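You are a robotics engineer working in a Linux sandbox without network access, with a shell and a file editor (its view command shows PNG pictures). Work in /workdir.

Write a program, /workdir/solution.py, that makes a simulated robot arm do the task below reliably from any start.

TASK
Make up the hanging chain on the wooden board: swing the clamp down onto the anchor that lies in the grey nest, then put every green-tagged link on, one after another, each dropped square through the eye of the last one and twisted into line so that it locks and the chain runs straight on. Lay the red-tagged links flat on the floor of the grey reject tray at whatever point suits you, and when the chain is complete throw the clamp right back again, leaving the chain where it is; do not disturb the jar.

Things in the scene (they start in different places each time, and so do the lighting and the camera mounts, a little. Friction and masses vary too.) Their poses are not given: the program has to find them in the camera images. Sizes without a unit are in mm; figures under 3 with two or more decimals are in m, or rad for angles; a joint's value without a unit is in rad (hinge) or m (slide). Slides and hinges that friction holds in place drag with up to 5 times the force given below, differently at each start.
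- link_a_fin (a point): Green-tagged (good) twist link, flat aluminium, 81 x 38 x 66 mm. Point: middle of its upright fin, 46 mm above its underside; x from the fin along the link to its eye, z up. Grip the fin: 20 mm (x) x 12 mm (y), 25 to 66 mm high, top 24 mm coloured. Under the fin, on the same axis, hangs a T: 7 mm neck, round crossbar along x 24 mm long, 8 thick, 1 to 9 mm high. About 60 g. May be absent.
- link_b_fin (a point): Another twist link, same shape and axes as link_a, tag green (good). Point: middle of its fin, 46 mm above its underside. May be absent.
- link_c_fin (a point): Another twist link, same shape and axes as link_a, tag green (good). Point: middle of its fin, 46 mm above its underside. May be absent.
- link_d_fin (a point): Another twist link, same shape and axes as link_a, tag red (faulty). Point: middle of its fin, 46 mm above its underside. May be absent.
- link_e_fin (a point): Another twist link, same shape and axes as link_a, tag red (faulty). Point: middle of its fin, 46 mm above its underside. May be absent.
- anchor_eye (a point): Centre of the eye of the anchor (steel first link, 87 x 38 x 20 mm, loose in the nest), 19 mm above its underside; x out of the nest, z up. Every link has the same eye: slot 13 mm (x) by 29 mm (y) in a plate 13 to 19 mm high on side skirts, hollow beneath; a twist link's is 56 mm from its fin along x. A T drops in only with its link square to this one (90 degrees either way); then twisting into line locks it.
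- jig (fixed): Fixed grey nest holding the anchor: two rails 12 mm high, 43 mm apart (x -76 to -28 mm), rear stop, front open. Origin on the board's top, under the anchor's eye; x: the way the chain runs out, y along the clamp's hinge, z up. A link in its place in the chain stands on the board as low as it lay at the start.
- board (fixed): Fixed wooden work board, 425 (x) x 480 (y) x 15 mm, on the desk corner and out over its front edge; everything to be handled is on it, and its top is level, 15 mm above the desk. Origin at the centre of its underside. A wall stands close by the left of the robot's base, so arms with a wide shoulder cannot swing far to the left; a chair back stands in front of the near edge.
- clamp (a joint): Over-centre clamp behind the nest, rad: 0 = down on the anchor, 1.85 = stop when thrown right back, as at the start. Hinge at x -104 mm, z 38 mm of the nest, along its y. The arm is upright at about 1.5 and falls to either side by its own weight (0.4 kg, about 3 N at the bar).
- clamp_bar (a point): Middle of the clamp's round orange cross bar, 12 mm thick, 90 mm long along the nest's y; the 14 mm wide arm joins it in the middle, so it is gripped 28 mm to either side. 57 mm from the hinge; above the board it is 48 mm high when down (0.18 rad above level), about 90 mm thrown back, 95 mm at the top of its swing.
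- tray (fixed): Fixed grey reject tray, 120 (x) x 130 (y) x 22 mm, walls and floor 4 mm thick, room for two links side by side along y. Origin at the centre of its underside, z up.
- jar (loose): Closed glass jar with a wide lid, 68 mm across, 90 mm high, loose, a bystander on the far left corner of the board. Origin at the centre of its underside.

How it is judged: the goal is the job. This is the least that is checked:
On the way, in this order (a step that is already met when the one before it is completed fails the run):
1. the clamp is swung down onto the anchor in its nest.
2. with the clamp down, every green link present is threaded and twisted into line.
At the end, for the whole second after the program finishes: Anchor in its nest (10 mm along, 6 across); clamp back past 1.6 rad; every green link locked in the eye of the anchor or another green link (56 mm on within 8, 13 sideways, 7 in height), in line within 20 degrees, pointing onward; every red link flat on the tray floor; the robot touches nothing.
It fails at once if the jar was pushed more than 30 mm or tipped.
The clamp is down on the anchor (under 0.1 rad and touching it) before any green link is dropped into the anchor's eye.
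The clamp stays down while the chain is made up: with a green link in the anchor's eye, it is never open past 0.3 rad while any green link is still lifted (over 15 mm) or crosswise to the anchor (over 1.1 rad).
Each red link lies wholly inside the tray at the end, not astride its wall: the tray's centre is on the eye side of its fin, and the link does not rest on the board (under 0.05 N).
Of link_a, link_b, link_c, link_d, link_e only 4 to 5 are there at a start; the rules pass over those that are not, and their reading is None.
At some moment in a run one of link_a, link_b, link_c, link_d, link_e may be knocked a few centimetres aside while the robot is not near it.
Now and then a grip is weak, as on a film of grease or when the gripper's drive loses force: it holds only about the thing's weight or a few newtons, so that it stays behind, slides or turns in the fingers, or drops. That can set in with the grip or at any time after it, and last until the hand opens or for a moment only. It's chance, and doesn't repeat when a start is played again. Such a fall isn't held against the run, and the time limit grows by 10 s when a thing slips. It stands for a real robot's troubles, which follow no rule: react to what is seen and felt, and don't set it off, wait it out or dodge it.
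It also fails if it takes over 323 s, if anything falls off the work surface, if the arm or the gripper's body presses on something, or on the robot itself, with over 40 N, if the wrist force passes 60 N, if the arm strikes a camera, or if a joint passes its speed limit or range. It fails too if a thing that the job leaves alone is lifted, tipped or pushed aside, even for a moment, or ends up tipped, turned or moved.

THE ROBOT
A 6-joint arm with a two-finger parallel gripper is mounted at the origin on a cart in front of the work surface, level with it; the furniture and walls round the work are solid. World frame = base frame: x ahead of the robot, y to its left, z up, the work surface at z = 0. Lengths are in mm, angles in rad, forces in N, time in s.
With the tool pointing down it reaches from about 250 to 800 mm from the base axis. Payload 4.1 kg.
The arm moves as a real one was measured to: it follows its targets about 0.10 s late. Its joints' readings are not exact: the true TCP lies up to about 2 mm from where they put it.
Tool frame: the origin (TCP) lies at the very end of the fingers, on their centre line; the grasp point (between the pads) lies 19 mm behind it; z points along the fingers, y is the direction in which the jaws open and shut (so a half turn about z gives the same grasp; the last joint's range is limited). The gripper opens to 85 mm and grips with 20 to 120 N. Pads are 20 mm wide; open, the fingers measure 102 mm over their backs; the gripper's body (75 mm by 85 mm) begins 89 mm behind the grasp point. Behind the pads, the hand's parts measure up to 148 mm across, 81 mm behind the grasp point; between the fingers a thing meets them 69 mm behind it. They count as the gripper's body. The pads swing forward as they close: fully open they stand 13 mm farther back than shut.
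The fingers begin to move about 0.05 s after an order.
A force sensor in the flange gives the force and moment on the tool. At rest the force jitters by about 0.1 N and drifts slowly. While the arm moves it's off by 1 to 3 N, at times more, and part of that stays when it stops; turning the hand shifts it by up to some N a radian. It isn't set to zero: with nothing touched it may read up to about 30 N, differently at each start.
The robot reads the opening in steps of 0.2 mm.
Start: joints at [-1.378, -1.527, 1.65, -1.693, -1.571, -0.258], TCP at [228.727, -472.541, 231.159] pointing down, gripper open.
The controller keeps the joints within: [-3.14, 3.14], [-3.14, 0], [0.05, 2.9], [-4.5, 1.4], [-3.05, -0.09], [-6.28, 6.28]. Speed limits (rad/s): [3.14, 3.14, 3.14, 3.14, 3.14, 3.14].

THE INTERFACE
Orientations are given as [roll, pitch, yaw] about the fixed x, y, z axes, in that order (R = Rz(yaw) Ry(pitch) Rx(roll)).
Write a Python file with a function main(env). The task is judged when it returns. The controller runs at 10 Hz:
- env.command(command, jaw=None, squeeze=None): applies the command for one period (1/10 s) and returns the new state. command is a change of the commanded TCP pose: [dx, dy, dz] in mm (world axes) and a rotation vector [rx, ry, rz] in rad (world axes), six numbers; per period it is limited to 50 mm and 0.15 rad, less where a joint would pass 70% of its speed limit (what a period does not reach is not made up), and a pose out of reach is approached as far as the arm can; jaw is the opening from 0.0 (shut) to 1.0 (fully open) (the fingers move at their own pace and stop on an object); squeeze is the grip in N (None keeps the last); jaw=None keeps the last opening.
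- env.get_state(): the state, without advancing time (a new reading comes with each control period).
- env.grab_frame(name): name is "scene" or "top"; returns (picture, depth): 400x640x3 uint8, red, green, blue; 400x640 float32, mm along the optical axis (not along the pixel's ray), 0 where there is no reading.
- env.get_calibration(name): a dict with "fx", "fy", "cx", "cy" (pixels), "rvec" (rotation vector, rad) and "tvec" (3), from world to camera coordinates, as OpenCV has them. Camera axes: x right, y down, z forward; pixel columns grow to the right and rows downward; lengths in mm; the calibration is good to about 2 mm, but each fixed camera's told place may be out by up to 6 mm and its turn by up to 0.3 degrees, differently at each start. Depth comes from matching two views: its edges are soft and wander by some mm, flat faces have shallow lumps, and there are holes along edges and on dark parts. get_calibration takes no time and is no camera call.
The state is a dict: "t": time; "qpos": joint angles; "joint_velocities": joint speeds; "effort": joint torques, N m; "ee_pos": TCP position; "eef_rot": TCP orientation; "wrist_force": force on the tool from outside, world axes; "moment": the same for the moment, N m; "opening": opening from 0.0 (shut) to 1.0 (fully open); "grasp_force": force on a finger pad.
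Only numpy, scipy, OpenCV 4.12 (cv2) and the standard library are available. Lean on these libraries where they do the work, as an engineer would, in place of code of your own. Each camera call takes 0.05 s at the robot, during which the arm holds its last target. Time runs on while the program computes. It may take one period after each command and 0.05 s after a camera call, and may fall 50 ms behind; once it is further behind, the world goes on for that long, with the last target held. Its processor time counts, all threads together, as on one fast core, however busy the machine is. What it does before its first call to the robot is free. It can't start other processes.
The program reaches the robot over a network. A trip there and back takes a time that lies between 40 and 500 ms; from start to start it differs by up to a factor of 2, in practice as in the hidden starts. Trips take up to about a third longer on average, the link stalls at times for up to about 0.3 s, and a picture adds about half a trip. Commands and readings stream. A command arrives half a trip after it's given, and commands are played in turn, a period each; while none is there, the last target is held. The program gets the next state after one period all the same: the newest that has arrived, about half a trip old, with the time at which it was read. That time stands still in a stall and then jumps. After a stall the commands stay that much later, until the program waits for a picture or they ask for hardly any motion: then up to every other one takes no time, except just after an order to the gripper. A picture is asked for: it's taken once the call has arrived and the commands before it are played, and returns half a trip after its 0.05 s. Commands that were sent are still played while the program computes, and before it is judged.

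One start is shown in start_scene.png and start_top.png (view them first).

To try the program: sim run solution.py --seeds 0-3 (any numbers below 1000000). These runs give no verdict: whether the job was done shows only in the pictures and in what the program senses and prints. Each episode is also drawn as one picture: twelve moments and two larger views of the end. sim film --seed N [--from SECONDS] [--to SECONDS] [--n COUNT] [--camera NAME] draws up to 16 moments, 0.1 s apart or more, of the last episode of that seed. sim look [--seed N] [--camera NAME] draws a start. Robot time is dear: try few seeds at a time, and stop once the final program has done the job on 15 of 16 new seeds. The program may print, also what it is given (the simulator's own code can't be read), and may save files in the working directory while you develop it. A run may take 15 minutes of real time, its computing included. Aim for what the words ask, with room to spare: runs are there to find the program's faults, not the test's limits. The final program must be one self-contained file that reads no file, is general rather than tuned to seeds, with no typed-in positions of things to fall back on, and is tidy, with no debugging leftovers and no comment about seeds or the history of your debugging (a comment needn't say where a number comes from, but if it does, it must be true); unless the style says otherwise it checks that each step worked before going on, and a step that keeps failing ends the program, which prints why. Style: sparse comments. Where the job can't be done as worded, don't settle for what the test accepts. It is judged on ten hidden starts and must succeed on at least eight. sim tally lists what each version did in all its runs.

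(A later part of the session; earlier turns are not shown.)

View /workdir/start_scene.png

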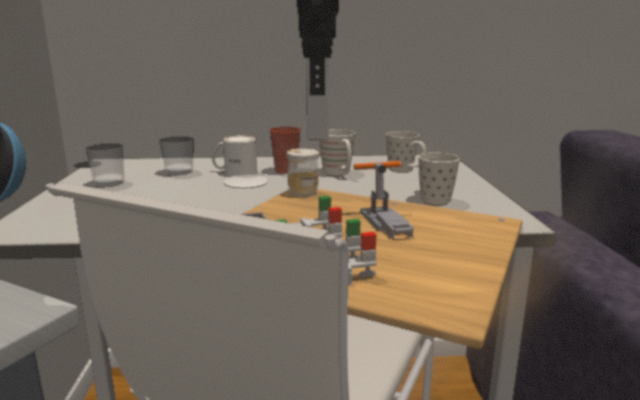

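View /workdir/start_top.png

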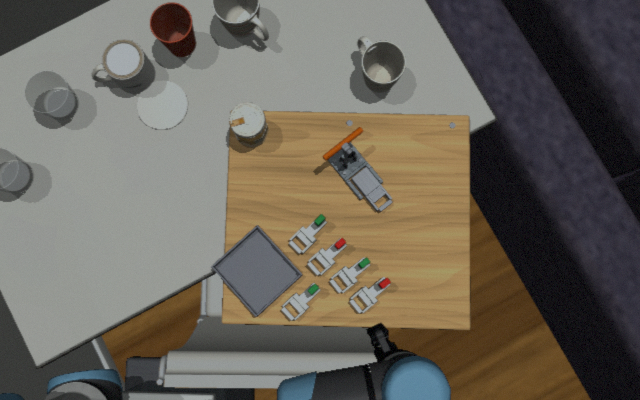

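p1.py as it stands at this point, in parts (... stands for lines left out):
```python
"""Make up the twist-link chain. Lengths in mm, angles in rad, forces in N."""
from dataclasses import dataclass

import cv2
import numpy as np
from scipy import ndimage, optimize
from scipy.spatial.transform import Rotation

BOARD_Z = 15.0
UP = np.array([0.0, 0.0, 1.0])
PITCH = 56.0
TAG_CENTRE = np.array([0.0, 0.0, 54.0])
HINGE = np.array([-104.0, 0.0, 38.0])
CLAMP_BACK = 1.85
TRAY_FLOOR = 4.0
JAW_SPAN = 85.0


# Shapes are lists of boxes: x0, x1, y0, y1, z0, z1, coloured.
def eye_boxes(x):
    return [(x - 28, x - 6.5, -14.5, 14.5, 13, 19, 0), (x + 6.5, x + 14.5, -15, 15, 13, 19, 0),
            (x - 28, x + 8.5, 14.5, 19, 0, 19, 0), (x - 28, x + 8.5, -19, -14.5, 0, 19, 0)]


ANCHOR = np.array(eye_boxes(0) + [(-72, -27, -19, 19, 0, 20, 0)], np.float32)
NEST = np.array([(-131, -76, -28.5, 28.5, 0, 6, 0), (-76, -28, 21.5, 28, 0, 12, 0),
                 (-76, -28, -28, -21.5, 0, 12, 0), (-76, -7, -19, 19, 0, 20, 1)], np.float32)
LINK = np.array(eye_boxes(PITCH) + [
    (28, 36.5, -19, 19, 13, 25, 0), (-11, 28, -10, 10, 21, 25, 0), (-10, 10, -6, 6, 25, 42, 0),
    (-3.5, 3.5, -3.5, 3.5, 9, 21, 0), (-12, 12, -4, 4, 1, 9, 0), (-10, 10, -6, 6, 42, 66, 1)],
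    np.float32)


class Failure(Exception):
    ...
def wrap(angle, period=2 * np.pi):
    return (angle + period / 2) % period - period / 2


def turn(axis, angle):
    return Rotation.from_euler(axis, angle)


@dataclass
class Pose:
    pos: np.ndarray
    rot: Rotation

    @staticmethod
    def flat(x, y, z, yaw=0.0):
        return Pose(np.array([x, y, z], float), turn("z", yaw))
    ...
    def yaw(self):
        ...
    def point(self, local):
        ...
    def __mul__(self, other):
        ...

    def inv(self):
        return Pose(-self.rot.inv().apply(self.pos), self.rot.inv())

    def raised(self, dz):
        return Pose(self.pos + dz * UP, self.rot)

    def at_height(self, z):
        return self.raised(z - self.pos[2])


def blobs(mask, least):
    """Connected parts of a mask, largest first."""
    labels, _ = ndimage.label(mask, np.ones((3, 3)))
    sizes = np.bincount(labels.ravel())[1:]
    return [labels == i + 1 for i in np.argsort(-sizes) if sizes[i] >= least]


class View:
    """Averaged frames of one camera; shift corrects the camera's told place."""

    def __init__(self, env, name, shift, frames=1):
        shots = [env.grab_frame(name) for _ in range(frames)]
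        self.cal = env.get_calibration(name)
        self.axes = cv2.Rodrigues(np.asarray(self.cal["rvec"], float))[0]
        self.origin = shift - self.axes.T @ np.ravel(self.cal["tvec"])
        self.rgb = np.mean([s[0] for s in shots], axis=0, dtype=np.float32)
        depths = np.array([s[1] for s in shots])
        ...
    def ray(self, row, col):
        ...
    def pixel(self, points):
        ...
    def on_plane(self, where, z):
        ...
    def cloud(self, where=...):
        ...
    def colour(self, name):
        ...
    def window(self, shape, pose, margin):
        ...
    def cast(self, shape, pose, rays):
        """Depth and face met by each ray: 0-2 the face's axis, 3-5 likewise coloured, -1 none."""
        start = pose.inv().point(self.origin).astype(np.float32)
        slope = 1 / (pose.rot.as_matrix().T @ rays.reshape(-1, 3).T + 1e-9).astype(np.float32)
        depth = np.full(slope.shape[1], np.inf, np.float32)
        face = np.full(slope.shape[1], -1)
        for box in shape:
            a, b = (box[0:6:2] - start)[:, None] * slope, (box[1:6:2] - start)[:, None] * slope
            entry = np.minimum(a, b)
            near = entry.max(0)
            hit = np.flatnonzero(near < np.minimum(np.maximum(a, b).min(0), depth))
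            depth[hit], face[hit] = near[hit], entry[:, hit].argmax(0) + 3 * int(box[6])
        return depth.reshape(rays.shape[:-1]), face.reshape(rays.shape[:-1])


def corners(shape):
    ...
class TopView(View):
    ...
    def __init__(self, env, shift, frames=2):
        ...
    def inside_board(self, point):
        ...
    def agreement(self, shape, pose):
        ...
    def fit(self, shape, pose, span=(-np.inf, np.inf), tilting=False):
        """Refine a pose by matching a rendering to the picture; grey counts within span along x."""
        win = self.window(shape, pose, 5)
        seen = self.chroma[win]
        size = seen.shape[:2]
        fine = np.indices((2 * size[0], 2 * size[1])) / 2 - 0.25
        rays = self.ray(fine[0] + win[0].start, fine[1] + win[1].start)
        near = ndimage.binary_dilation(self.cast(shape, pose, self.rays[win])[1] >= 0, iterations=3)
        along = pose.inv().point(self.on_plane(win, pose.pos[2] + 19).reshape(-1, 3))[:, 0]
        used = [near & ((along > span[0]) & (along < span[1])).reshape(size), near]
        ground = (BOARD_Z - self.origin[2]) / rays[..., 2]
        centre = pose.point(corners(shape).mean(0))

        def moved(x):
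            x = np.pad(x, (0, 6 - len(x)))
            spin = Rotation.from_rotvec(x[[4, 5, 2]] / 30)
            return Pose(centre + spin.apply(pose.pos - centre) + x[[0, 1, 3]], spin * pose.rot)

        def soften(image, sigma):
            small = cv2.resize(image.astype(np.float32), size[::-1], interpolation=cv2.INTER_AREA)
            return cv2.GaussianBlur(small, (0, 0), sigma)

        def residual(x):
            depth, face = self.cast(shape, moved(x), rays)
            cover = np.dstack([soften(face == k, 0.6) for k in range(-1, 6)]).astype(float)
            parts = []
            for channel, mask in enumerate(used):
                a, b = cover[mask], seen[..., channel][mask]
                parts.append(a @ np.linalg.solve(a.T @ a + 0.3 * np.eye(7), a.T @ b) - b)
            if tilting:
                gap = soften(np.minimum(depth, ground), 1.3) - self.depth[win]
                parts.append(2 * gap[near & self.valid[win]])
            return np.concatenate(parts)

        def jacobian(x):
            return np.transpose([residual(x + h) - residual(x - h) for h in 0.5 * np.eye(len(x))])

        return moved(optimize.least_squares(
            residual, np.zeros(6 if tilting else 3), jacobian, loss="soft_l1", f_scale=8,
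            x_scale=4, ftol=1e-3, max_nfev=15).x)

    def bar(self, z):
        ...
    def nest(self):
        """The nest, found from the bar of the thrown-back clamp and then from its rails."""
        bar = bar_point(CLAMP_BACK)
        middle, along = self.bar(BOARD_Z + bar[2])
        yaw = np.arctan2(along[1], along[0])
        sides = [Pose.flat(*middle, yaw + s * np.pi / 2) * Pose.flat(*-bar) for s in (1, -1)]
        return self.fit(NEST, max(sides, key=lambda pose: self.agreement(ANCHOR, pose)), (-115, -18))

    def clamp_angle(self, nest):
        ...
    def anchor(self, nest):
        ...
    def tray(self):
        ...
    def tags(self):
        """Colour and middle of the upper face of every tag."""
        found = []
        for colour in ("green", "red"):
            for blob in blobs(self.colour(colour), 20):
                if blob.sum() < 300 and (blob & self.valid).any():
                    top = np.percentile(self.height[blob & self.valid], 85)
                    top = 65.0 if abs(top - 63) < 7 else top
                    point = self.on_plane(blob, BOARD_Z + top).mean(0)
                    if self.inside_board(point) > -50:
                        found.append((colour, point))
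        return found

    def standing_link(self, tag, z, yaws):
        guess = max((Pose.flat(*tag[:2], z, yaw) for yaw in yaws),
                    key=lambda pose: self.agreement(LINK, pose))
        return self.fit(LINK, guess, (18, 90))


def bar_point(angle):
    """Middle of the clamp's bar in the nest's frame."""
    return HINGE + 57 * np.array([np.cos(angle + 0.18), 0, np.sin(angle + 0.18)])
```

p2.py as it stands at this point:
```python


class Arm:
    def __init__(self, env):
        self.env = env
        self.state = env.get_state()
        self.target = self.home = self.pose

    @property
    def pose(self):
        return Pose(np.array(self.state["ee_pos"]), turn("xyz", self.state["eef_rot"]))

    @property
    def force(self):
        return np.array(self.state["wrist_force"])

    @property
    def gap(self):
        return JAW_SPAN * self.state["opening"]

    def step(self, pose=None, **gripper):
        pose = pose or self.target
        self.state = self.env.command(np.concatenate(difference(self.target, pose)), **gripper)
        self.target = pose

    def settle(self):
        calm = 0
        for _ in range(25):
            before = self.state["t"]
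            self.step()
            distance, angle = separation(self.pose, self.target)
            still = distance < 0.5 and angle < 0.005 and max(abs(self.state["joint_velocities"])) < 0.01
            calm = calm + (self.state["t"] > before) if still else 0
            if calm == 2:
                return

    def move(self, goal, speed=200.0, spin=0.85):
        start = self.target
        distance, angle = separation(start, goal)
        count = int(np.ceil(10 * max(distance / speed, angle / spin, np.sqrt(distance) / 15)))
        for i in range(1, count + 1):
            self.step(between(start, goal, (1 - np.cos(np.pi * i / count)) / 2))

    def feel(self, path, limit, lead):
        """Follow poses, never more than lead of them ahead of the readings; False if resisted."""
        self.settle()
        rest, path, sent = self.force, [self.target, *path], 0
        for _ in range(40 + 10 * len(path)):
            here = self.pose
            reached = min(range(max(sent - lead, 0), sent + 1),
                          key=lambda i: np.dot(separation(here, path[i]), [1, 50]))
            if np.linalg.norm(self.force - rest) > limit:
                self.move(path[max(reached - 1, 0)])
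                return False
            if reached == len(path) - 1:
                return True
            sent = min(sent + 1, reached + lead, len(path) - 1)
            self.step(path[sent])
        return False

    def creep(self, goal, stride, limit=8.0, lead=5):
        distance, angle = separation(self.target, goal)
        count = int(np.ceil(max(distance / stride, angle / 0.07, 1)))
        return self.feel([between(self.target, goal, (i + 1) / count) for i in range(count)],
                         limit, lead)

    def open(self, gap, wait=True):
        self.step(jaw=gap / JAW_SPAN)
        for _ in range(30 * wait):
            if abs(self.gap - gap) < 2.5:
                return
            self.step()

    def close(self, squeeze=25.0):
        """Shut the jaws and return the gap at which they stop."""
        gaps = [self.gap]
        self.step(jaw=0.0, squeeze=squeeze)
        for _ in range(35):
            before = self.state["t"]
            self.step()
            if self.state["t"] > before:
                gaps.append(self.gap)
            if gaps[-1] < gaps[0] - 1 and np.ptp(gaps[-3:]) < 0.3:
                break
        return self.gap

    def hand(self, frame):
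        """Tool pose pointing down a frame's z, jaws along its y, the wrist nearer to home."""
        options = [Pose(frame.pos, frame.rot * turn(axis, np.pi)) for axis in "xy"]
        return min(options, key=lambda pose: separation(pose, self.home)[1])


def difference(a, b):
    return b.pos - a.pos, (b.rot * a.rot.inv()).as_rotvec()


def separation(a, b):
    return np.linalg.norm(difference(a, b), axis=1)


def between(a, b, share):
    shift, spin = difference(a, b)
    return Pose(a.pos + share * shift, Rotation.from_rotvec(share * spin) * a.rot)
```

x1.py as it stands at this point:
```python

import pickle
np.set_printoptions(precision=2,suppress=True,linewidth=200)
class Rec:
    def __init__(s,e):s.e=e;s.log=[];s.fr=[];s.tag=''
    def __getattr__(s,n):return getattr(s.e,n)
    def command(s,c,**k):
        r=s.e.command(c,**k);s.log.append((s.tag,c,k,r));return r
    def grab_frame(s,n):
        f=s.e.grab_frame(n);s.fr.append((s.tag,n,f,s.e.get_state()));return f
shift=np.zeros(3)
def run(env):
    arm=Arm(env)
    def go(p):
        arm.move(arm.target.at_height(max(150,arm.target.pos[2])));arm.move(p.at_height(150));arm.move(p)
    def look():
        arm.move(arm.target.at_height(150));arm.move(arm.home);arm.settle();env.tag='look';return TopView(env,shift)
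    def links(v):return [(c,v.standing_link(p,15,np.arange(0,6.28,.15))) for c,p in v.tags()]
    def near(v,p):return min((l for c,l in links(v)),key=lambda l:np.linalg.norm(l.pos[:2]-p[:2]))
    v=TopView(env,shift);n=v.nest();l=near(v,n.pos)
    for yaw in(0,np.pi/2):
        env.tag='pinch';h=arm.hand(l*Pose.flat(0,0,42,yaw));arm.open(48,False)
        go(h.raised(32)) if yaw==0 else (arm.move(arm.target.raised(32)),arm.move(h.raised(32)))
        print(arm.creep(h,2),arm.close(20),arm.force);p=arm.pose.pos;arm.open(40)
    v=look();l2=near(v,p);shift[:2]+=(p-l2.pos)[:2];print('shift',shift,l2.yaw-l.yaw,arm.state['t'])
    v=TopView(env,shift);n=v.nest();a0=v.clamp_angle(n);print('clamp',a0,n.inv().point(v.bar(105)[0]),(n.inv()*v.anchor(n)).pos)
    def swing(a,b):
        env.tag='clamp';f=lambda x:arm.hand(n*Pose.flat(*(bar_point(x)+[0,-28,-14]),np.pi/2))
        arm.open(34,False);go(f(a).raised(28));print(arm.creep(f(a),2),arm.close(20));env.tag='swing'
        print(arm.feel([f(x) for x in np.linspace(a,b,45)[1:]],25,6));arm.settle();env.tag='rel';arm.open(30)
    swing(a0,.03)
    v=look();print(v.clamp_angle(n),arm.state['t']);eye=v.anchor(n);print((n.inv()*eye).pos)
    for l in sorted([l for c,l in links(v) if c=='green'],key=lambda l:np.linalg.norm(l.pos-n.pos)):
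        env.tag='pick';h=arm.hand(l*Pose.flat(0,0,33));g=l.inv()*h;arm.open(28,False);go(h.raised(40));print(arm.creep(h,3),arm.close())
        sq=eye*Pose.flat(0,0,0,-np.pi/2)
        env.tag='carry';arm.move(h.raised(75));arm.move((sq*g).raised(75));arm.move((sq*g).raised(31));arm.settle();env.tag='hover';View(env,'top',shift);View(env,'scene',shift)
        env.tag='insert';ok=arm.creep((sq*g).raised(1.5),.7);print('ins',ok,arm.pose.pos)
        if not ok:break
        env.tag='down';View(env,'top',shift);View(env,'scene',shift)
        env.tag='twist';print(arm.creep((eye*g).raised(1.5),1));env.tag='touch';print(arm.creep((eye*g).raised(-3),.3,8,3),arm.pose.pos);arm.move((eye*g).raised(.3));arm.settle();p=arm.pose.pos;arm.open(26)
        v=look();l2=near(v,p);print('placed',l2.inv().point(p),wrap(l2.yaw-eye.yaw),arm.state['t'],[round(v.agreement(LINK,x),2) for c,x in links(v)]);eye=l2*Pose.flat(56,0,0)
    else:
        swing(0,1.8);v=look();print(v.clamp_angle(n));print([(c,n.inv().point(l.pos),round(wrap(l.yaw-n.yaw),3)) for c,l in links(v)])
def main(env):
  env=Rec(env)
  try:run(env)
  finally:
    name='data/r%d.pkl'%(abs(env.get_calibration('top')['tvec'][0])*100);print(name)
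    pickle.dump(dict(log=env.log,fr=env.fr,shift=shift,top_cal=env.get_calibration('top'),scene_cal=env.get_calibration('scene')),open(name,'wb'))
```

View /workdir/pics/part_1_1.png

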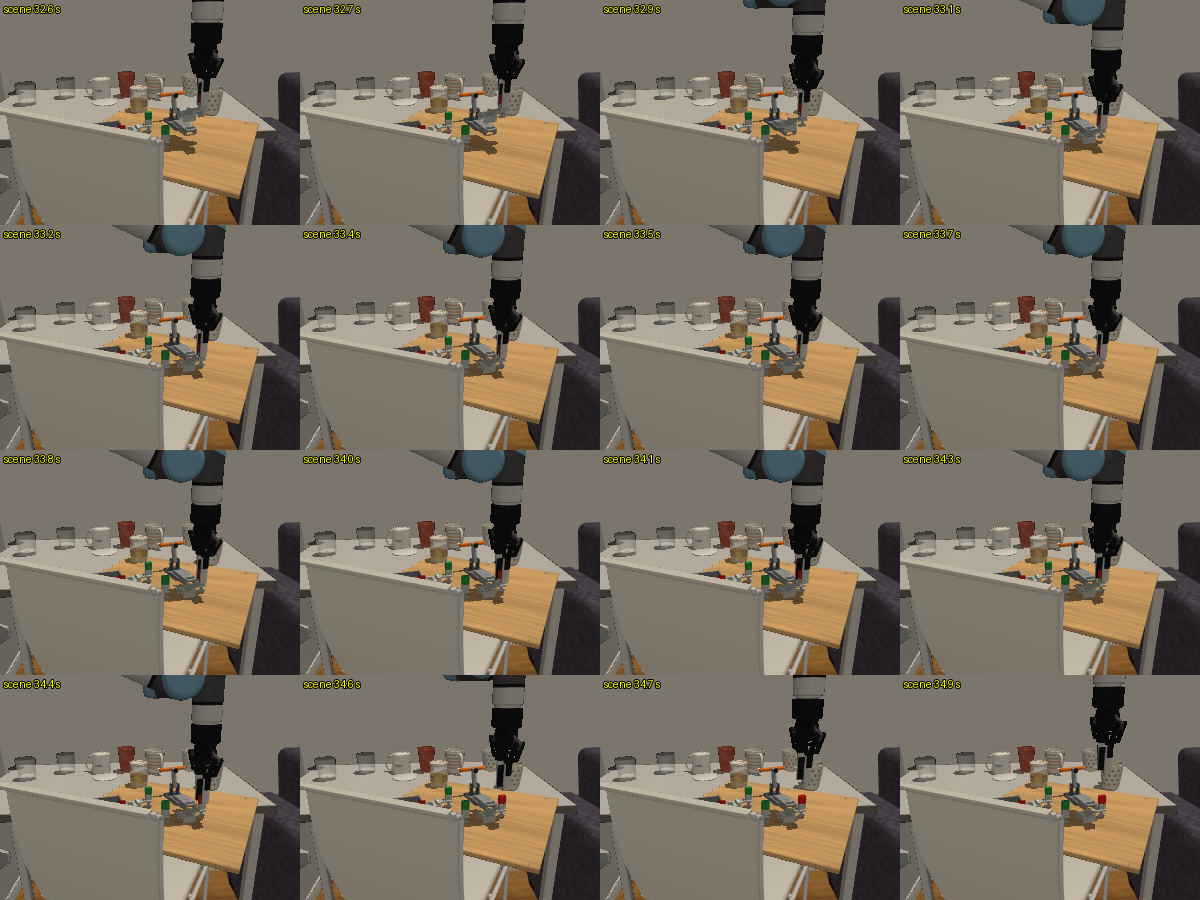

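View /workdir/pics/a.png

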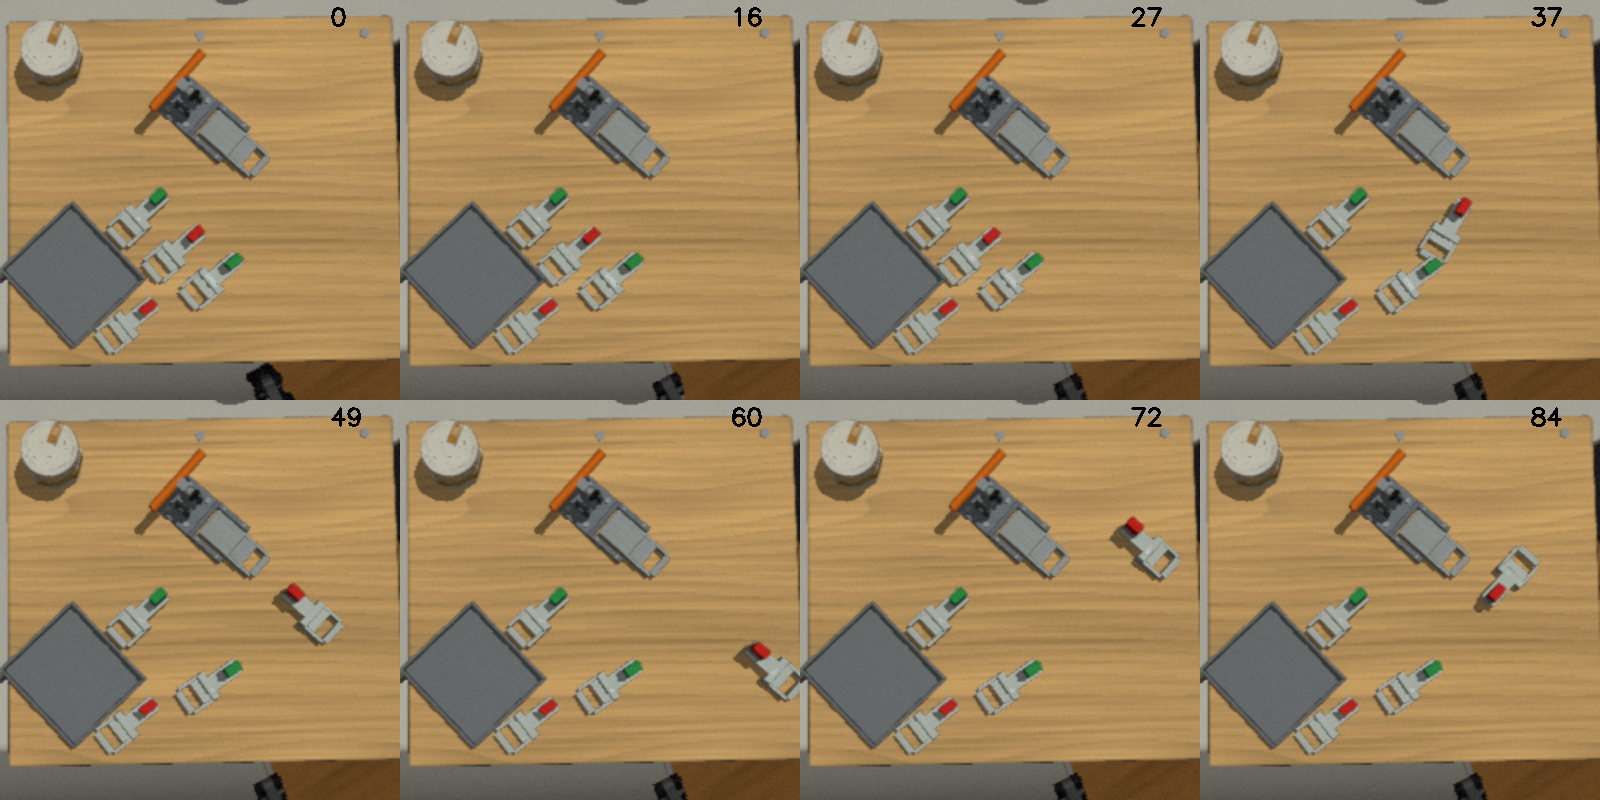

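```bash
cd /workdir; python3 - <<'E'
s=open('p1.py').read()
s=s.replace("from dataclasses import dataclass","from collections import Counter\nfrom dataclasses import dataclass\nfrom itertools import product")
s=s.replace("TAG_CENTRE = np.array([0.0, 0.0, 54.0])\n","TAG_TOP = 65.0\n")
s=s.replace("JAW_SPAN = 85.0\n","""JAW_SPAN = 85.0
GRIP_Z = 36.0  # fingertips above the underside of a held link
CARRY = 34.0  # clears eyes, link bodies and the tray's wall, but not fins
TRAVEL_Z = 135.0
MAX_TRIES = 5
""")
s=s.replace("@dataclass\nclass Pose","@dataclass(eq=False)\nclass Pose")
s=s.replace('''    def at_height(self, z):
        return self.raised(z - self.pos[2])
''','''    def at_height(self, z):
        return self.raised(z - self.pos[2])

    def turned(self, angle):
        return Pose(self.pos, turn("z", angle) * self.rot)

    def range_to(self, point):
        return np.linalg.norm(self.pos[:2] - point[:2])


@dataclass(eq=False)
class Link:
    colour: str
    pose: Pose
    standing: bool
''')
s=s.replace('''            parts = []
''','''            cover[..., 1] += 0.6 * cover[..., 2:4].sum(-1)  # sides look like dimmer tops
            parts = []
''').replace("0.3 * np.eye(7)","prior").replace('''        centre = pose.point(corners(shape).mean(0))
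''','''        centre = pose.point(corners(shape).mean(0))
        prior = np.diag([0.3, 0.3, 10, 10, 0.3, 0.3, 0.3])
''')
s=s.replace('''        return self.fit(NEST, max(sides, key=lambda pose: self.agreement(ANCHOR, pose)), (-115, -18))
''','''        guess = max(sides, key=lambda pose: self.agreement(ANCHOR, pose))
        rails = guess.inv() * self.fit(NEST, guess, (-66, -16))
        return guess * Pose.flat(rails.pos[0], 0, 0)
''')
s=s.replace("""NEST = np.array([(-131, -76, -28.5, 28.5, 0, 6, 0), (-76, -28, 21.5, 28, 0, 12, 0),
                 (-76, -28, -28, -21.5, 0, 12, 0), (-76, -7, -19, 19, 0, 20, 1)], np.float32)""","""NEST = np.array([(-76, -28, 21.5, 28, 0, 12, 0), (-76, -28, -28, -21.5, 0, 12, 0),
                 (-76, -7, -19, 19, 0, 20, 1)], np.float32)""")
s=s.replace("z0, z1, coloured.","z0, z1, paint (0 or 1).").replace("0-2 the face's axis, 3-5 likewise coloured, -1 none","its axis plus 3 times its paint, -1 for none")
s=s.replace("top = 65.0 if abs(top - 63) < 7 else top","top = TAG_TOP if -10 < top - TAG_TOP < 7 else top")
s=s.replace('''        return self.fit(LINK, guess, (18, 90))
''','''        return self.fit(LINK, guess, (18, 90))

    def loose_link(self, colour, tag, z):
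        """The link under a tag, which stands at height z, leans on something or has fallen."""
        yaws = np.linspace(0, 2 * np.pi, 42, endpoint=False)
        if tag[2] > BOARD_Z + 45:
            level = self.standing_link(tag, z, yaws)
            best = self.fit(LINK, level, tilting=True)
            if self.agreement(LINK, level) > 0.74 and separation(level, best)[1] < 0.12:
                return Link(colour, level, True)
            tilts = [(r, p, TAG_TOP * UP) for r, p in product((-0.4, 0, 0.4), (-0.3, 0, 0.3))]
        else:
            tilts = [(s * r, 0, [0, 6 * s, 54]) for s, r in product((1, -1), (1.2, 1.55, 1.9))]
        guesses = [Pose(tag, turn("xyz", [roll, pitch, yaw])) * Pose.flat(*face).inv()
                   for (roll, pitch, face), yaw in product(tilts, yaws)]
        best = self.fit(LINK, max(guesses, key=lambda p: self.agreement(LINK, p)), tilting=True)
        return Link(colour, self.fit(LINK, best, tilting=True), False)


class SideView(View):
    """The scene camera's view, which shows a link in the fingers."""

    def __init__(self, env, shift):
        super().__init__(env, "scene", shift)

    def offset(self, bar):
        """The shift of the camera, across its line of sight, that puts the clamp's bar at bar."""
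        pixels = np.argwhere(self.colour("orange"))
        pixels = pixels[(abs(pixels - self.pixel(bar)) < [12, 36]).all(1)]
        if len(pixels) < 60:
            raise Failure("the scene camera does not see the clamp's bar")
        lo, hi = np.percentile(pixels[:, 1], [3, 97])
        middle = (pixels[pixels[:, 1] < lo + 10].mean(0) + pixels[pixels[:, 1] > hi - 10].mean(0)) / 2
        return bar - self.origin - self.ray(*middle) * ((bar - self.origin) @ self.axes[2])

    def held_link(self, expected):
        """Where the held link is: as expected, unless it has clearly slid or turned in the pads."""
        pivot = Pose.flat(0, 0, (GRIP_Z + TAG_TOP) / 2)
        win = self.window(LINK, expected, 28)
        wood, valid, rays = self.colour("wood")[win], self.valid[win], self.rays[win]
        bias = (BOARD_Z - self.origin[2]) / rays[..., 2] - self.depth[win]
        bare = wood & valid & (abs(bias) < 30)
        seen = self.depth[win] + (np.median(bias[bare]) if bare.any() else 0)

        def score(pose):
            depth, face = self.cast(LINK[:5], pose, rays)
            hit = face >= 0
            gap = np.where(valid, seen - depth, np.nan)[hit]
            against = wood[hit] | (gap > 16)
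            return ((abs(gap) < 12) & ~against).mean() - against.mean()

        nominal = score(expected)
        if nominal > 0.8:
            return expected
        slips = [expected * pivot * Pose(np.array([x, 0, z]), turn("y", pitch)) * pivot.inv()
                 for x, z, pitch in product((-7, 0, 7), range(-20, 21, 5), np.arange(-0.3, 1.0, 0.15))]
        scores = np.array([score(pose) for pose in slips])
        best = np.argmax(scores - [0.002 * separation(expected, pose)[0] for pose in slips])
        return slips[best] if scores[best] > max(nominal + 0.25, 0.3) else expected


class Obstacles:
    """Plan of all that stands over a height, but for one link and any areas to be ignored."""

    CELL = 2.0
    LINK_DISCS = np.array([(0, 0, 14), (18, 0, 11), (38, 8, 14), (38, -8, 14), (59, 7, 14),
                           (59, -7, 14), (0, 10, 13), (0, -10, 13)])

    def __init__(self, view, height, link=None, ignore=None):
        tall = ndimage.binary_opening(view.height > height, np.ones((2, 2)))
        if link:
            win = view.window(LINK, link.pose, 6)
            own = view.cast(LINK, link.pose, view.rays[win])[1] >= 0
            tall[win] &= ~ndimage.binary_dilation(own, np.ones((7, 7)))
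        points = view.cloud(tall)
        if ignore:
            points = points[~ignore(points)]
        self.corner = view.board.min(0) - 40
        edges = [np.arange(lo, hi + 40, self.CELL) for lo, hi in zip(self.corner, view.board.max(0))]
        free = np.histogram2d(points[:, 0], points[:, 1], edges)[0] == 0
        self.room = self.CELL * ndimage.distance_transform_edt(free)

    def clearance(self, places, discs=LINK_DISCS):
        """Room round a link at each of the places (x, y, yaw)."""
        x, y, yaw = np.moveaxis(np.asarray(places), -1, 0)[..., None]
        centres = x + 1j * y + np.exp(1j * yaw) * (discs[:, 0] + 1j * discs[:, 1])
        cells = (centres - complex(*self.corner)) / self.CELL
        room = ndimage.map_coordinates(self.room, [cells.real - 0.5, cells.imag - 0.5], order=1)
        return (room - discs[:, 2]).min(-1)

    def route(self, start, goal):
        """Waypoint of the best clear two-leg route, or None."""
        a = np.array([*start.pos[:2], start.yaw])
        b = np.array([*goal.pos[:2], start.yaw + wrap(goal.yaw - start.yaw)])
        offsets = np.arange(-120, 121, 15)
        vias = (a + b) / 2 + list(product(offsets, offsets, (b - a)[2] * np.array([0, -0.5, 0.5])))
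        shares = np.linspace(0, 1, 20)[:, None, None]
        room = self.clearance(np.concatenate([end + shares * (vias - end) for end in (a, b)]))
        cost = sum(np.linalg.norm((vias - end) * [1, 1, 40], axis=1) for end in (a, b))
        cost += 10 * np.maximum(20 - room, 0).mean(0)
        cost[room.min(0) < 5] = np.inf
        x, y, yaw = vias[cost.argmin()]
        return Pose.flat(x, y, BOARD_Z, yaw) if np.isfinite(cost.min()) else None
''')
open('p1.py','w').write(s)

s=open('p2.py').read()
s=s.replace("self.home = self.pose\n","self.home = self.pose\n        self.wound = 0.0\n")
s=s.replace('''        return np.array(self.state["wrist_force"])''','''        """In the tool's axes, in which the sensor's offset is constant."""
        return self.pose.rot.inv().apply(self.state["wrist_force"])''')
s=s.replace('''        self.state = self.env.command(np.concatenate(difference(self.target, pose)), **gripper)
        self.target = pose
''','''        change = np.concatenate(difference(self.target, pose))
        self.state = self.env.command(change, **gripper)
        self.target = pose
        self.wound += change[5]
''')
s=s.replace('''    def step(self''','''    @property
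    def holding(self):
        return 8 < self.gap < 14

    def step(self''')
s=s.replace("still = distance < 0.5 and angle < 0.005 and max(abs(self.state[\"joint_velocities\"])) < 0.01","speed = np.abs(self.state[\"joint_velocities\"]).max()\n            still = distance < 2 and angle < 0.01 and speed < 0.01")
s=s.replace('''    def feel(self''','''    def travel(self, goal):
        """Take the empty hand up, across and down, unwinding the wrist."""
        self.move(self.target.at_height(max(TRAVEL_Z, self.target.pos[2])))
        spin = wrap(goal.yaw - self.home.yaw) - self.wound
        if abs(spin) > 2.5:
            self.move(self.target.turned(spin / 2))
        self.move(goal.at_height(max(TRAVEL_Z, goal.pos[2])))
        self.move(goal)

    def feel(self''')
s=s.replace('''def hand(self, frame):
        """Tool pose pointing down a frame's z, jaws along its y, the wrist nearer to home."""''','''def hand(self, frame, spin=0.0):
        """Tool pose pointing down a frame's z, jaws along its y, that leaves room to turn by spin."""''')
s=s.replace("separation(pose, self.home)[1])","separation(pose.turned(spin / 2), self.home)[1])")
open('p2.py','w').write(s)
E
cat > p3.py <<'E'


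class Setback(Exception):
    """A step did not work; the job looks again and decides anew."""


class Job:
    def __init__(self, env):
        self.env = env
        self.arm = Arm(env)
        self.shift, self.side_shift = np.zeros(3), np.zeros(3)
        self.view = self.nest = self.tray = self.anchor = self.grip = None
        self.chain, self.loose = [], []
        self.tries = Counter()

    def run(self):
        self.look()
        while not self.attempt("calibrating the camera", self.calibrate):
            self.look()
        self.look()
        self.nest, self.tray = self.view.nest(), self.view.tray()
        self.anchor = self.view.anchor(self.nest)
        bar = self.nest.point(bar_point(self.view.clamp_angle(self.nest)))
        self.side_shift = SideView(self.env, self.side_shift).offset(bar)
        while True:
            self.survey()
            step = self.next_step()
            if not step:
                return
            self.attempt(*step)
            self.look()

    def attempt(self, name, action, *args):
        self.tries[name] += 1
        if self.tries[name] > MAX_TRIES:
            raise Failure(f"{name} did not work in {MAX_TRIES} tries")
        print(f"{self.arm.state['t']:.0f} s: {name}")
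        try:
            action(*args)
        except Setback as why:
            print(f"    {why}")
            self.arm.open(max(self.arm.gap, 24))
            return False
        return True

    def look(self):
        self.arm.travel(self.arm.home)
        self.arm.settle()
        self.view = TopView(self.env, self.shift)

    def survey(self):
        """Sort the links in view into the chain and the loose ones."""
        view, tags = self.view, self.view.tags()
        self.chain = []
        while True:
            eye = self.eye(len(self.chain))
            seated = [i for i, (colour, tag) in enumerate(tags) if colour == "green"
                      and eye.range_to(tag) < 15 and abs(tag[2] - BOARD_Z - TAG_TOP) < 1]
            if not seated:
                break
            tag = tags.pop(seated[0])[1]
            self.chain.append(view.standing_link(tag, BOARD_Z, eye.yaw + np.linspace(-1.8, 1.8, 25)))
        if not self.chain:
            self.anchor = view.anchor(self.anchor)
        self.loose = [view.loose_link(colour, tag, BOARD_Z + TRAY_FLOOR * self.over_tray(tag))
                      for colour, tag in tags]

    def eye(self, index):
        return self.chain[index - 1] * Pose.flat(PITCH, 0, 0) if index else self.anchor

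    def over_tray(self, points, margin=0):
        return (abs(self.tray.inv().point(points)[..., :2]) < np.add([56, 61], margin)).all(-1)

    def rejected(self, link):
        """Whether a red link lies flat in the tray, leaving room for another."""
        local = self.tray.inv() * link.pose
        return (link.colour == "red" and link.standing
                and self.over_tray(link.pose.point(corners(LINK)), 3).all()
                and link.pose.inv().point(self.tray.pos)[0] > 8
                and abs(wrap(local.yaw, np.pi)) < 0.25 and abs(local.point([45, 0, 0])[1]) > 18)

    def next_step(self):
        waiting = [link for link in self.loose if not self.rejected(link)]
        askew = [i for i, pose in enumerate(self.chain)
                 if abs(wrap(pose.yaw - self.anchor.yaw)) > 0.14 or self.eye(i).range_to(pose.pos) > 7]
        angle = self.view.clamp_angle(self.nest)
        if angle > 0.3 and (askew or any(link.colour == "green" for link in waiting)):
            return "closing the clamp", self.close_clamp, angle
        if askew:
            return f"straightening link {askew[0] + 1}", self.straighten, askew[0]
        if waiting:
            return min((option for link in waiting for option in self.options(link)),
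                       key=lambda option: option[0])[1:]
        if angle < 1.68:
            return "throwing the clamp back", self.open_clamp, angle
        return None

    def options(self, link):
        """The steps that can be taken with a link, each led by its cost."""
        eye = self.eye(len(self.chain))
        yield 5000 + eye.range_to(link.pose.pos), "setting a link down clear", self.reseat, link
        if link.colour == "red":
            name = f"rejecting red link {sum(map(self.rejected, self.loose)) + 1}"
            action, goals = self.reject, self.tray_places(link)
        else:
            name = f"threading link {len(self.chain) + 1}"
            action, goals = self.thread, self.entries(link, eye) if link.standing else []
        for goal in goals:
            height = self.route(link, link.pose, goal)[0].pos[2]
            spin = abs(wrap(goal.yaw - link.pose.yaw))
            yield (10 * height + 100 * spin + goal.range_to(link.pose.pos)
                   + 150 * (link.colour == "red"), name, action, link, goal)

    def entries(self, link, eye):
        """The poses square to an eye from which the twist into line is unhindered."""
        def in_chain(points):
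            x, y, _ = eye.inv().point(points).T
            return (x < 22) & (abs(y) < 27) | (x < -24) & (abs(y) < 50)

        obstacles = Obstacles(self.view, 10, link, in_chain)
        return [eye.turned(side) for side in (np.pi / 2, -np.pi / 2) if obstacles.clearance(
            [(*eye.pos[:2], eye.yaw + a) for a in np.linspace(side, 0, 12)]).min() > 2]

    def tray_places(self, link):
        obstacles = Obstacles(self.view, 14, link)
        places = [self.tray.turned(yaw) * Pose.flat(-30, y, 0) for yaw in (0, np.pi) for y in (28, -28)]
        return [p for p in places if obstacles.clearance((*p.pos[:2], p.yaw)) > 0]

    def free_place(self, link, near):
        """The nearest clear place on the board beside the chain's run."""
        offsets = np.arange(-240, 241, 8)
        points = near.at_height(BOARD_Z).pos + list(product(offsets, offsets, [0]))
        ends = [points, points + turn("z", near.yaw).apply([PITCH, 0, 0])]
        room = Obstacles(self.view, 10, link).clearance(points * [1, 1, 0] + near.yaw * UP)
        sideways = np.array([self.anchor.inv().point(end)[:, 1] for end in ends])
        good = (room > 12) & ~self.over_tray(points) & ((sideways > 40).all(0) | (sideways < -40).all(0))
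        for i in sorted(np.flatnonzero(good), key=lambda i: near.range_to(points[i])):
            if min(self.view.inside_board(end[i]) for end in ends) > 45 and np.hypot(*points[i, :2]) < 780:
                return Pose.flat(*points[i], near.yaw)
        raise Failure("there is no free place on the board")

    def route(self, link, start, goal, sag=0.0):
        """Poses that carry a link from over start to over goal, as low as there is room for."""
        start = Pose.flat(*start.pos, start.yaw)
        for height in (CARRY, 76):
            via = Obstacles(self.view, height - 2, link).route(start, goal)
            if via:
                break
        else:
            height, via = 112, between(start, goal, 0.5)
        return [pose.at_height(BOARD_Z + height + sag) for pose in (start, via, goal)]

    def reach(self, hand, gap, depth):
        """Bring the open fingers round something that reaches depth above their tips."""
        self.arm.open(gap, wait=False)
        above = hand * Pose.flat(0, 0, -depth - 8)
        if self.arm.target.range_to(above.pos) < 5:
            self.arm.move(self.arm.target.at_height(above.pos[2]))
            self.arm.move(above)
        else:
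            self.arm.travel(above)
        if not (self.arm.creep(hand * Pose.flat(0, 0, 5 - depth), 1.0, lead=4)
                and self.arm.creep(hand, 2.0)):
            raise Setback("the fingers met something on the way down")

    def calibrate(self):
        """Centre a fin in the jaws both ways, and shift the camera until it sees the fin there."""
        links = [self.view.loose_link(colour, tag, BOARD_Z) for colour, tag in self.view.tags()]
        poses = [link.pose for link in links if link.standing]
        if not poses:
            raise Failure("no standing link is in view")
        nest = self.view.nest()

        def merit(pose):
            room = min([62] + [pose.range_to(other.pos) for other in poses if other is not pose])
            return room - 0.1 * pose.range_to(nest.point([PITCH, 0, 0]))

        pose = max(poses, key=merit)
        for yaw, width in ((0, 12), (np.pi / 2, 20)):
            self.reach(self.arm.hand(pose * Pose.flat(0, 0, GRIP_Z, yaw)), width + 30, 66 - GRIP_Z)
            if abs(self.arm.close() - width) > 3:
                raise Setback("the jaws missed the fin")
            self.arm.open(width + 12)
        centre = self.arm.pose
        self.look()
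        _, tag = min(self.view.tags(), key=lambda found: centre.range_to(found[1]))
        seen = self.view.standing_link(tag, BOARD_Z, pose.yaw + np.linspace(-0.6, 0.6, 9))
        error = centre.range_to(seen.pos)
        if error > 18 or abs(wrap(seen.yaw - pose.yaw)) > 0.06:
            raise Setback("the link moved after it was centred")
        self.shift[:2] += (centre.pos - seen.pos)[:2]
        if error > 2:
            raise Setback(f"corrected by {error:.1f} mm, which needs confirming")

    def take_bar(self, angle):
        """Put the open jaws round the bar; returns the hand's pose as a function of the angle."""
        fins = [link.pose for link in self.loose]
        side = max((-30, 30), key=lambda y: min(
            [55] + [fin.range_to(self.nest.point(bar_point(0) + [0, y, 0])) for fin in fins]))

        def hand(a):
            # The bar rolls along the front pad as the clamp turns.
            tip = bar_point(a) + [0, side, 6.5 * a - 22]
            return self.arm.hand(self.nest * Pose.flat(*tip, np.pi / 2))

        self.reach(hand(angle), 28, 28 - 6.5 * angle)
        return hand

    def swing(self, hand, start, end):
        angles = np.linspace(start, end, int(abs(end - start) / 0.04) + 2)[1:]
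        if not self.arm.feel([hand(a) for a in angles], 22, 5):
            raise Setback("the clamp resists")

    def close_clamp(self, angle):
        hand = self.take_bar(angle)
        self.arm.open(14)
        self.swing(hand, angle, 0.4)
        for gap in np.arange(14, 30, 0.8):
            self.arm.open(gap, wait=False)
        self.arm.open(30)

    def open_clamp(self, angle):
        angle = angle if angle > 0.3 else 0.0
        hand = self.take_bar(angle)
        if angle < 0.75:
            self.arm.close(20)
            if not self.arm.holding:
                raise Setback("the jaws missed the bar")
            self.swing(hand, angle, 0.75)
        self.arm.open(14)
        self.swing(hand, max(angle, 0.75), CLAMP_BACK - 0.08)
        self.arm.open(28)

    def grasp(self, pose, spin=0.0):
        hand = self.arm.hand(pose * Pose.flat(0, 0, GRIP_Z), spin)
        self.grip = pose.inv() * hand
        self.reach(hand, 26, 66 - GRIP_Z)
        self.arm.close()
        if not self.arm.holding:
            raise Setback("the jaws missed the fin")

    def check_grip(self):
        if not self.arm.holding:
            raise Setback("the link slipped out of the fingers")

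    def carry(self, route):
        self.arm.move(self.arm.target.at_height(max(route[0].pos[2] + GRIP_Z, self.arm.target.pos[2])), 60)
        for pose in route:
            self.arm.move(pose * self.grip, 90)
            self.arm.settle()
            self.check_grip()

    def fetch(self, link, goal):
        if link.pose.rot.apply(UP)[2] < 0.7:
            raise Failure(f"a {link.colour} link has fallen over")
        route = self.route(link, link.pose, goal, 0 if link.standing else 20)
        self.grasp(link.pose, wrap(goal.yaw - link.pose.yaw))
        self.carry(route)

    def set_down(self, place):
        """Lower the link; if it meets early, it hangs nose down, and the hand draws back to lay it."""
        hand = place * self.grip
        if not self.arm.creep(hand.raised(0.5), 1.3, limit=4):
            left = self.arm.target.pos[2] - hand.pos[2]
            self.arm.creep(place * Pose.flat(-min(left, 12), 0, 1) * self.grip, 0.7, limit=12)
        self.arm.open(24)

    def reject(self, link, place):
        self.fetch(link, place)
        self.set_down(place)

    def reseat(self, link):
        self.reject(link, self.free_place(link, link.pose))

    def check_hang(self, link):
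        """Look at the held link; if it has slipped, lay it on the board to be taken afresh."""
        self.check_grip()
        expected = self.arm.target * self.grip.inv()
        seen = SideView(self.env, self.side_shift).held_link(expected)
        if seen is expected:
            return
        slip = expected.inv() * seen
        sag = max(-slip.point(corners(LINK))[:, 2].min(), 0)
        pitch = max(slip.rot.as_rotvec()[1], 0)
        pads = (TAG_TOP + GRIP_Z) / 2 * UP
        place, nose = self.free_place(link, expected), Pose.flat(PITCH + 8.5, 0, 0)

        def leaning(angle):
            lean = place * nose * Pose(np.zeros(3), turn("y", angle)) * nose.inv()
            return Pose(lean.point(slip.inv().point(pads)) - pads, place.rot)

        self.carry(self.route(link, expected, leaning(pitch), sag))
        for angle in np.linspace(pitch, 0, 1 + round(pitch / 0.25)):
            pose = leaning(angle)
            if not self.arm.creep(pose.at_height(max(pose.pos[2], BOARD_Z)) * self.grip, 1.3, limit=12):
                break
        raise Setback(f"the link slipped in the fingers (turned {pitch:.2f} rad, {sag:.0f} mm low)")

    def thread(self, link, entry):
        self.fetch(link, entry)
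        for x, y in ((0, 0), (2.5, 0), (-2.5, 0), (0, 2.5), (0, -2.5)):
            hand = entry * Pose.flat(x, y, 0) * self.grip
            self.check_hang(link)
            self.arm.move(hand.raised(23), 40)
            if self.arm.creep(hand.raised(1.5), 0.7, limit=5):
                self.check_hang(link)
                self.twist(hand.pos)
                return
            depth = self.arm.target.pos[2] - hand.pos[2]
            self.arm.move(hand.raised(CARRY), 60)
            self.arm.settle()
            if depth < 12:
                break
        self.check_hang(link)
        place = self.free_place(link, entry)
        self.carry(self.route(link, entry, place))
        self.set_down(place)
        raise Setback("the T would not pass through the eye")

    def twist(self, point):
        hand = Pose.flat(*point[:2], BOARD_Z, self.anchor.yaw) * self.grip
        if not self.arm.creep(hand.raised(1.5), 1.0, limit=10):
            raise Setback("the link resists being twisted")
        self.arm.move(hand.raised(0.3))
        self.arm.open(24)

    def straighten(self, index):
        self.grasp(self.chain[index])
        self.twist(self.eye(index).pos)


def main(env):
    try:
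        Job(env).run()
        print("done: chain made up, red links in the tray, clamp thrown back")
    except Failure as why:
        print(f"stopped: {why}")
E
cat > dbg.py <<'E'

import pickle
np.set_printoptions(precision=1,suppress=True,linewidth=200)
class Rec:
    def __init__(s,e):s.e=e;s.log=[];s.fr=[];s.tag=''
    def __getattr__(s,n):return getattr(s.e,n)
    def command(s,c,**k):
        r=s.e.command(c,**k);s.log.append((s.tag,c,k,r));return r
    def grab_frame(s,n):
        f=s.e.grab_frame(n);s.fr.append((s.tag,n,f,s.e.get_state()));return f
_main=main;_sv=Job.survey;X={'held':[]}
def sv(s):
    _sv(s);n=s.nest.inv()
    if 'shift' not in X:print('      shift',s.shift,s.side_shift,'anchor',(n*s.anchor).pos)
    X.update(shift=s.shift,side=s.side_shift)
    print('      clamp %.2f'%s.view.clamp_angle(s.nest),'chain',*[np.r_[(s.eye(i).inv()*p).pos[:2],57*wrap(p.yaw-s.anchor.yaw)] for i,p in enumerate(s.chain)],'loose',*[l.colour[0]+('' if l.standing else '!TILT')+(str((s.tray.inv()*l.pose).pos[:2]) if s.rejected(l) else '')+'%.2f'%s.view.agreement(LINK,l.pose) for l in s.loose])
Job.survey=sv
_h=SideView.held_link
def h(s,e):
    X['held'].append((e.pos,e.rot.as_quat()));return _h(s,e)
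SideView.held_link=h
def main(env):
  env=Rec(env)
  try:_main(env)
  finally:
    name='data/r%d.pkl'%(abs(env.get_calibration('top')['tvec'][0])*100);print(name)
    pickle.dump(dict(X,log=env.log,fr=env.fr,top_cal=env.get_calibration('top'),scene_cal=env.get_calibration('scene')),open(name,'wb'))
E
cat p1.py p2.py p3.py > solution.py; sed -i 's/from p1/from solution/' t1.py; cat solution.py dbg.py > dev.py; time sim run dev.py --seeds 0-2
```

```text
seed 0: stopped at 269.54 s: the program stopped with an error, or used up its computing time (269.54 s, 12.83 s of it while the program computed)
  peaks (forces smoothed over 0.04 s; joint_speed as a share of its limit): {'wrist_N': 10.17, 'joint_speed': 0.55}
  printed:
    Traceback (most recent call last):
      File "/workdir/dev.py", line 901, in main
        pickle.dump(dict(X,log=env.log,fr=env.fr,top_cal=env.get_calibration('top'),scene_cal=env.get_calibration('scene')),open(name,'wb'))
        ~~~~~~~~~~~^^^^^^^^^^^^^^^^^^^^^^^^^^^^^^^^^^^^^^^^^^^^^^^^^^^^^^^^^^^^^^^^^^^^^^^^^^^^^^^^^^^^^^^^^^^^^^^^^^^^^^^^^^^^^^^^^^^^^^^^^
    OSError: [Errno 27] File too large
    0 s: calibrating the camera
        corrected by 3.4 mm, which needs confirming
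    22 s: calibrating the camera
          shift [-3.9 -0.4  0. ] [-2.3  3.9 -1.2] anchor [4.3 0.8 0. ]
          clamp 1.80 chain loose g0.86 g0.82 g0.84 r0.83
    44 s: closing the clamp
          clamp -0.05 chain loose g0.87 g0.83 g0.84 r0.83
    62 s: threading link 1
        the link slipped in the fingers (turned 0.15 rad, 14 mm low)
          clamp -0.05 chain loose g0.86 g0.84 g0.85 r0.83
    87 s: threading link 1
          clamp -0.05 chain [0.8 0.2 0.1] loose g0.85 g0.83 r0.82
    112 s: threading link 2
          clamp -0.05 chain [ 1.   0.  -0.1] [0.2 0.3 0.1] loose g0.84 r0.83
    137 s: threading link 3
          clamp -0.05 chain [1. 0. 0.] [ 0.3 -0.   0.1] [ 0.5 -0.1  0.2] loose r0.82
    165 s: rejecting red link 1
          clamp -0.05 chain [ 1.   0.1 -0. ] [0.3 0.  0.1] [ 0.5 -0.1  0.2] loose r!TILT0.67
    183 s: rejecting red link 1
          clamp -0.05 chain [ 0.9  0.  -0. ] [0.4 0.1 0.1] [ 0.5 -0.1  0.1] loose r!TILT0.68
    203 s: rejecting red link 1
          clamp -0.06 chain [ 1.  0. -0.] [ 0.3 -0.   0.1] [ 0.5 -0.1  0.2] loose r!TILT0.67
    225 s: rejecting red link 1
          clamp -0.05 chain [ 1.   0.  -0.1] [ 0.2  0.1 -0. ] [0.6 0.1 0.2] loose r!TILT0.69
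    247 s: rejecting red link 1
          clamp -0.05 chain [1.  0.1 0.1] [ 0.3 -0.2  0. ] [ 0.5 -0.   0.2] loose r!TILT0.68
    stopped: rejecting red link 1 did not work in 5 tries
    data/r33459.pkl
seed 1: ran (176.61 s, 12.01 s of it while the program computed)
  peaks (forces smoothed over 0.04 s; joint_speed as a share of its limit): {'wrist_N': 14.48, 'joint_speed': 0.56}
  printed:
    0 s: calibrating the camera
        corrected by 5.0 mm, which needs confirming
    21 s: calibrating the camera
          shift [ 1.9 -4.7  0. ] [-1.8  4.   0.4] anchor [ 0.9 -1.1  0. ]
          clamp 1.74 chain loose g0.83 g0.86 r0.83 r0.85
    42 s: closing the clamp
          clamp -0.08 chain loose g0.83 g0.87 r0.80 r0.85
    59 s: threading link 1
          clamp -0.08 chain [-2.9 -3.  -0.3] loose g0.83 r0.83 r0.86
    84 s: rejecting red link 1
        the link slipped out of the fingers
          clamp -0.08 chain [-2.9 -3.  -0.3] loose g0.84 r0.84 r0.87
    96 s: rejecting red link 1
          clamp -0.09 chain [-2.9 -3.1 -0.3] loose g0.84 r!TILT0.68 r0.82
    113 s: rejecting red link 1
          clamp -0.09 chain [-2.9 -3.1 -0.3] loose g0.84 r!TILT0.69 r0.83
    134 s: rejecting red link 1
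          clamp -0.08 chain [-2.9 -3.1 -0.3] loose g0.84 r!TILT0.69 r0.85
    152 s: rejecting red link 1
          clamp -0.09 chain [-2.9 -3.1 -0.3] loose g0.83 r!TILT0.69 r0.85
    stopped: rejecting red link 1 did not work in 5 tries
    data/r34113.pkl
seed 2: ran (230.68 s, 15.01 s of it while the program computed)
  peaks (forces smoothed over 0.04 s; joint_speed as a share of its limit): {'wrist_N': 6.9, 'joint_speed': 0.56}
  printed:
    0 s: calibrating the camera
        corrected by 5.2 mm, which needs confirming
    20 s: calibrating the camera
          shift [-5.2 -1.3  0. ] [ 2.9 -4.5  2. ] anchor [ 3.3 -0.3  0. ]
          clamp 1.83 chain loose g0.84 g0.85 g0.84 r0.85 r0.84
    40 s: closing the clamp
          clamp -0.06 chain loose g0.82 g0.85 g0.83 r0.76 r0.85
    58 s: threading link 1
          clamp -0.07 chain [-0.  -0.   0.6] loose g0.83 g0.87 r0.84 r0.78
    82 s: threading link 2
          clamp -0.07 chain [ 0.1 -0.1  0.2] [-0.   0.4  0.6] loose g0.87 r0.76 r0.84
    105 s: threading link 3
          clamp -0.07 chain [ 0.2 -0.1  0.3] [-0.2  0.2  0.3] [0.2 0.2 0.6] loose r0.84 r0.76
    131 s: rejecting red link 1
          clamp -0.07 chain [ 0.1 -0.1  0.2] [-0.1  0.3  0.3] [0.2 0.2 0.6] loose r!TILT0.65 r0.85
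    149 s: rejecting red link 1
          clamp -0.07 chain [ 0.1 -0.1  0.3] [-0.1  0.2  0.2] [0.2 0.3 0.6] loose r!TILT0.65 r0.84
    169 s: rejecting red link 1
          clamp -0.06 chain [0.1 0.  0.2] [-0.1  0.2  0.3] [0.2 0.2 0.7] loose r0.85 r!TILT0.66
    188 s: rejecting red link 1
          clamp -0.07 chain [ 0.1 -0.1  0.3] [-0.1  0.1 -0. ] [0.2 0.6 0.6] loose r!TILT0.66 r0.84
    208 s: rejecting red link 1
          clamp -0.07 chain [ 0.1 -0.   0.3] [-0.1  0.1  0.2] [0.3 0.2 0.6] loose r0.84 r!TILT0.55
    stopped: rejecting red link 1 did not work in 5 tries
    data/r33005.pkl
seed 0 drawn, picture: /workdir/pics/film_13_0.png
seed 1 drawn, picture: /workdir/pics/film_13_1.png
seed 2 drawn, picture: /workdir/pics/film_13_2.png
3 run

real	3m21.362s
user	0m0.017s
sys	0m0.014s
```

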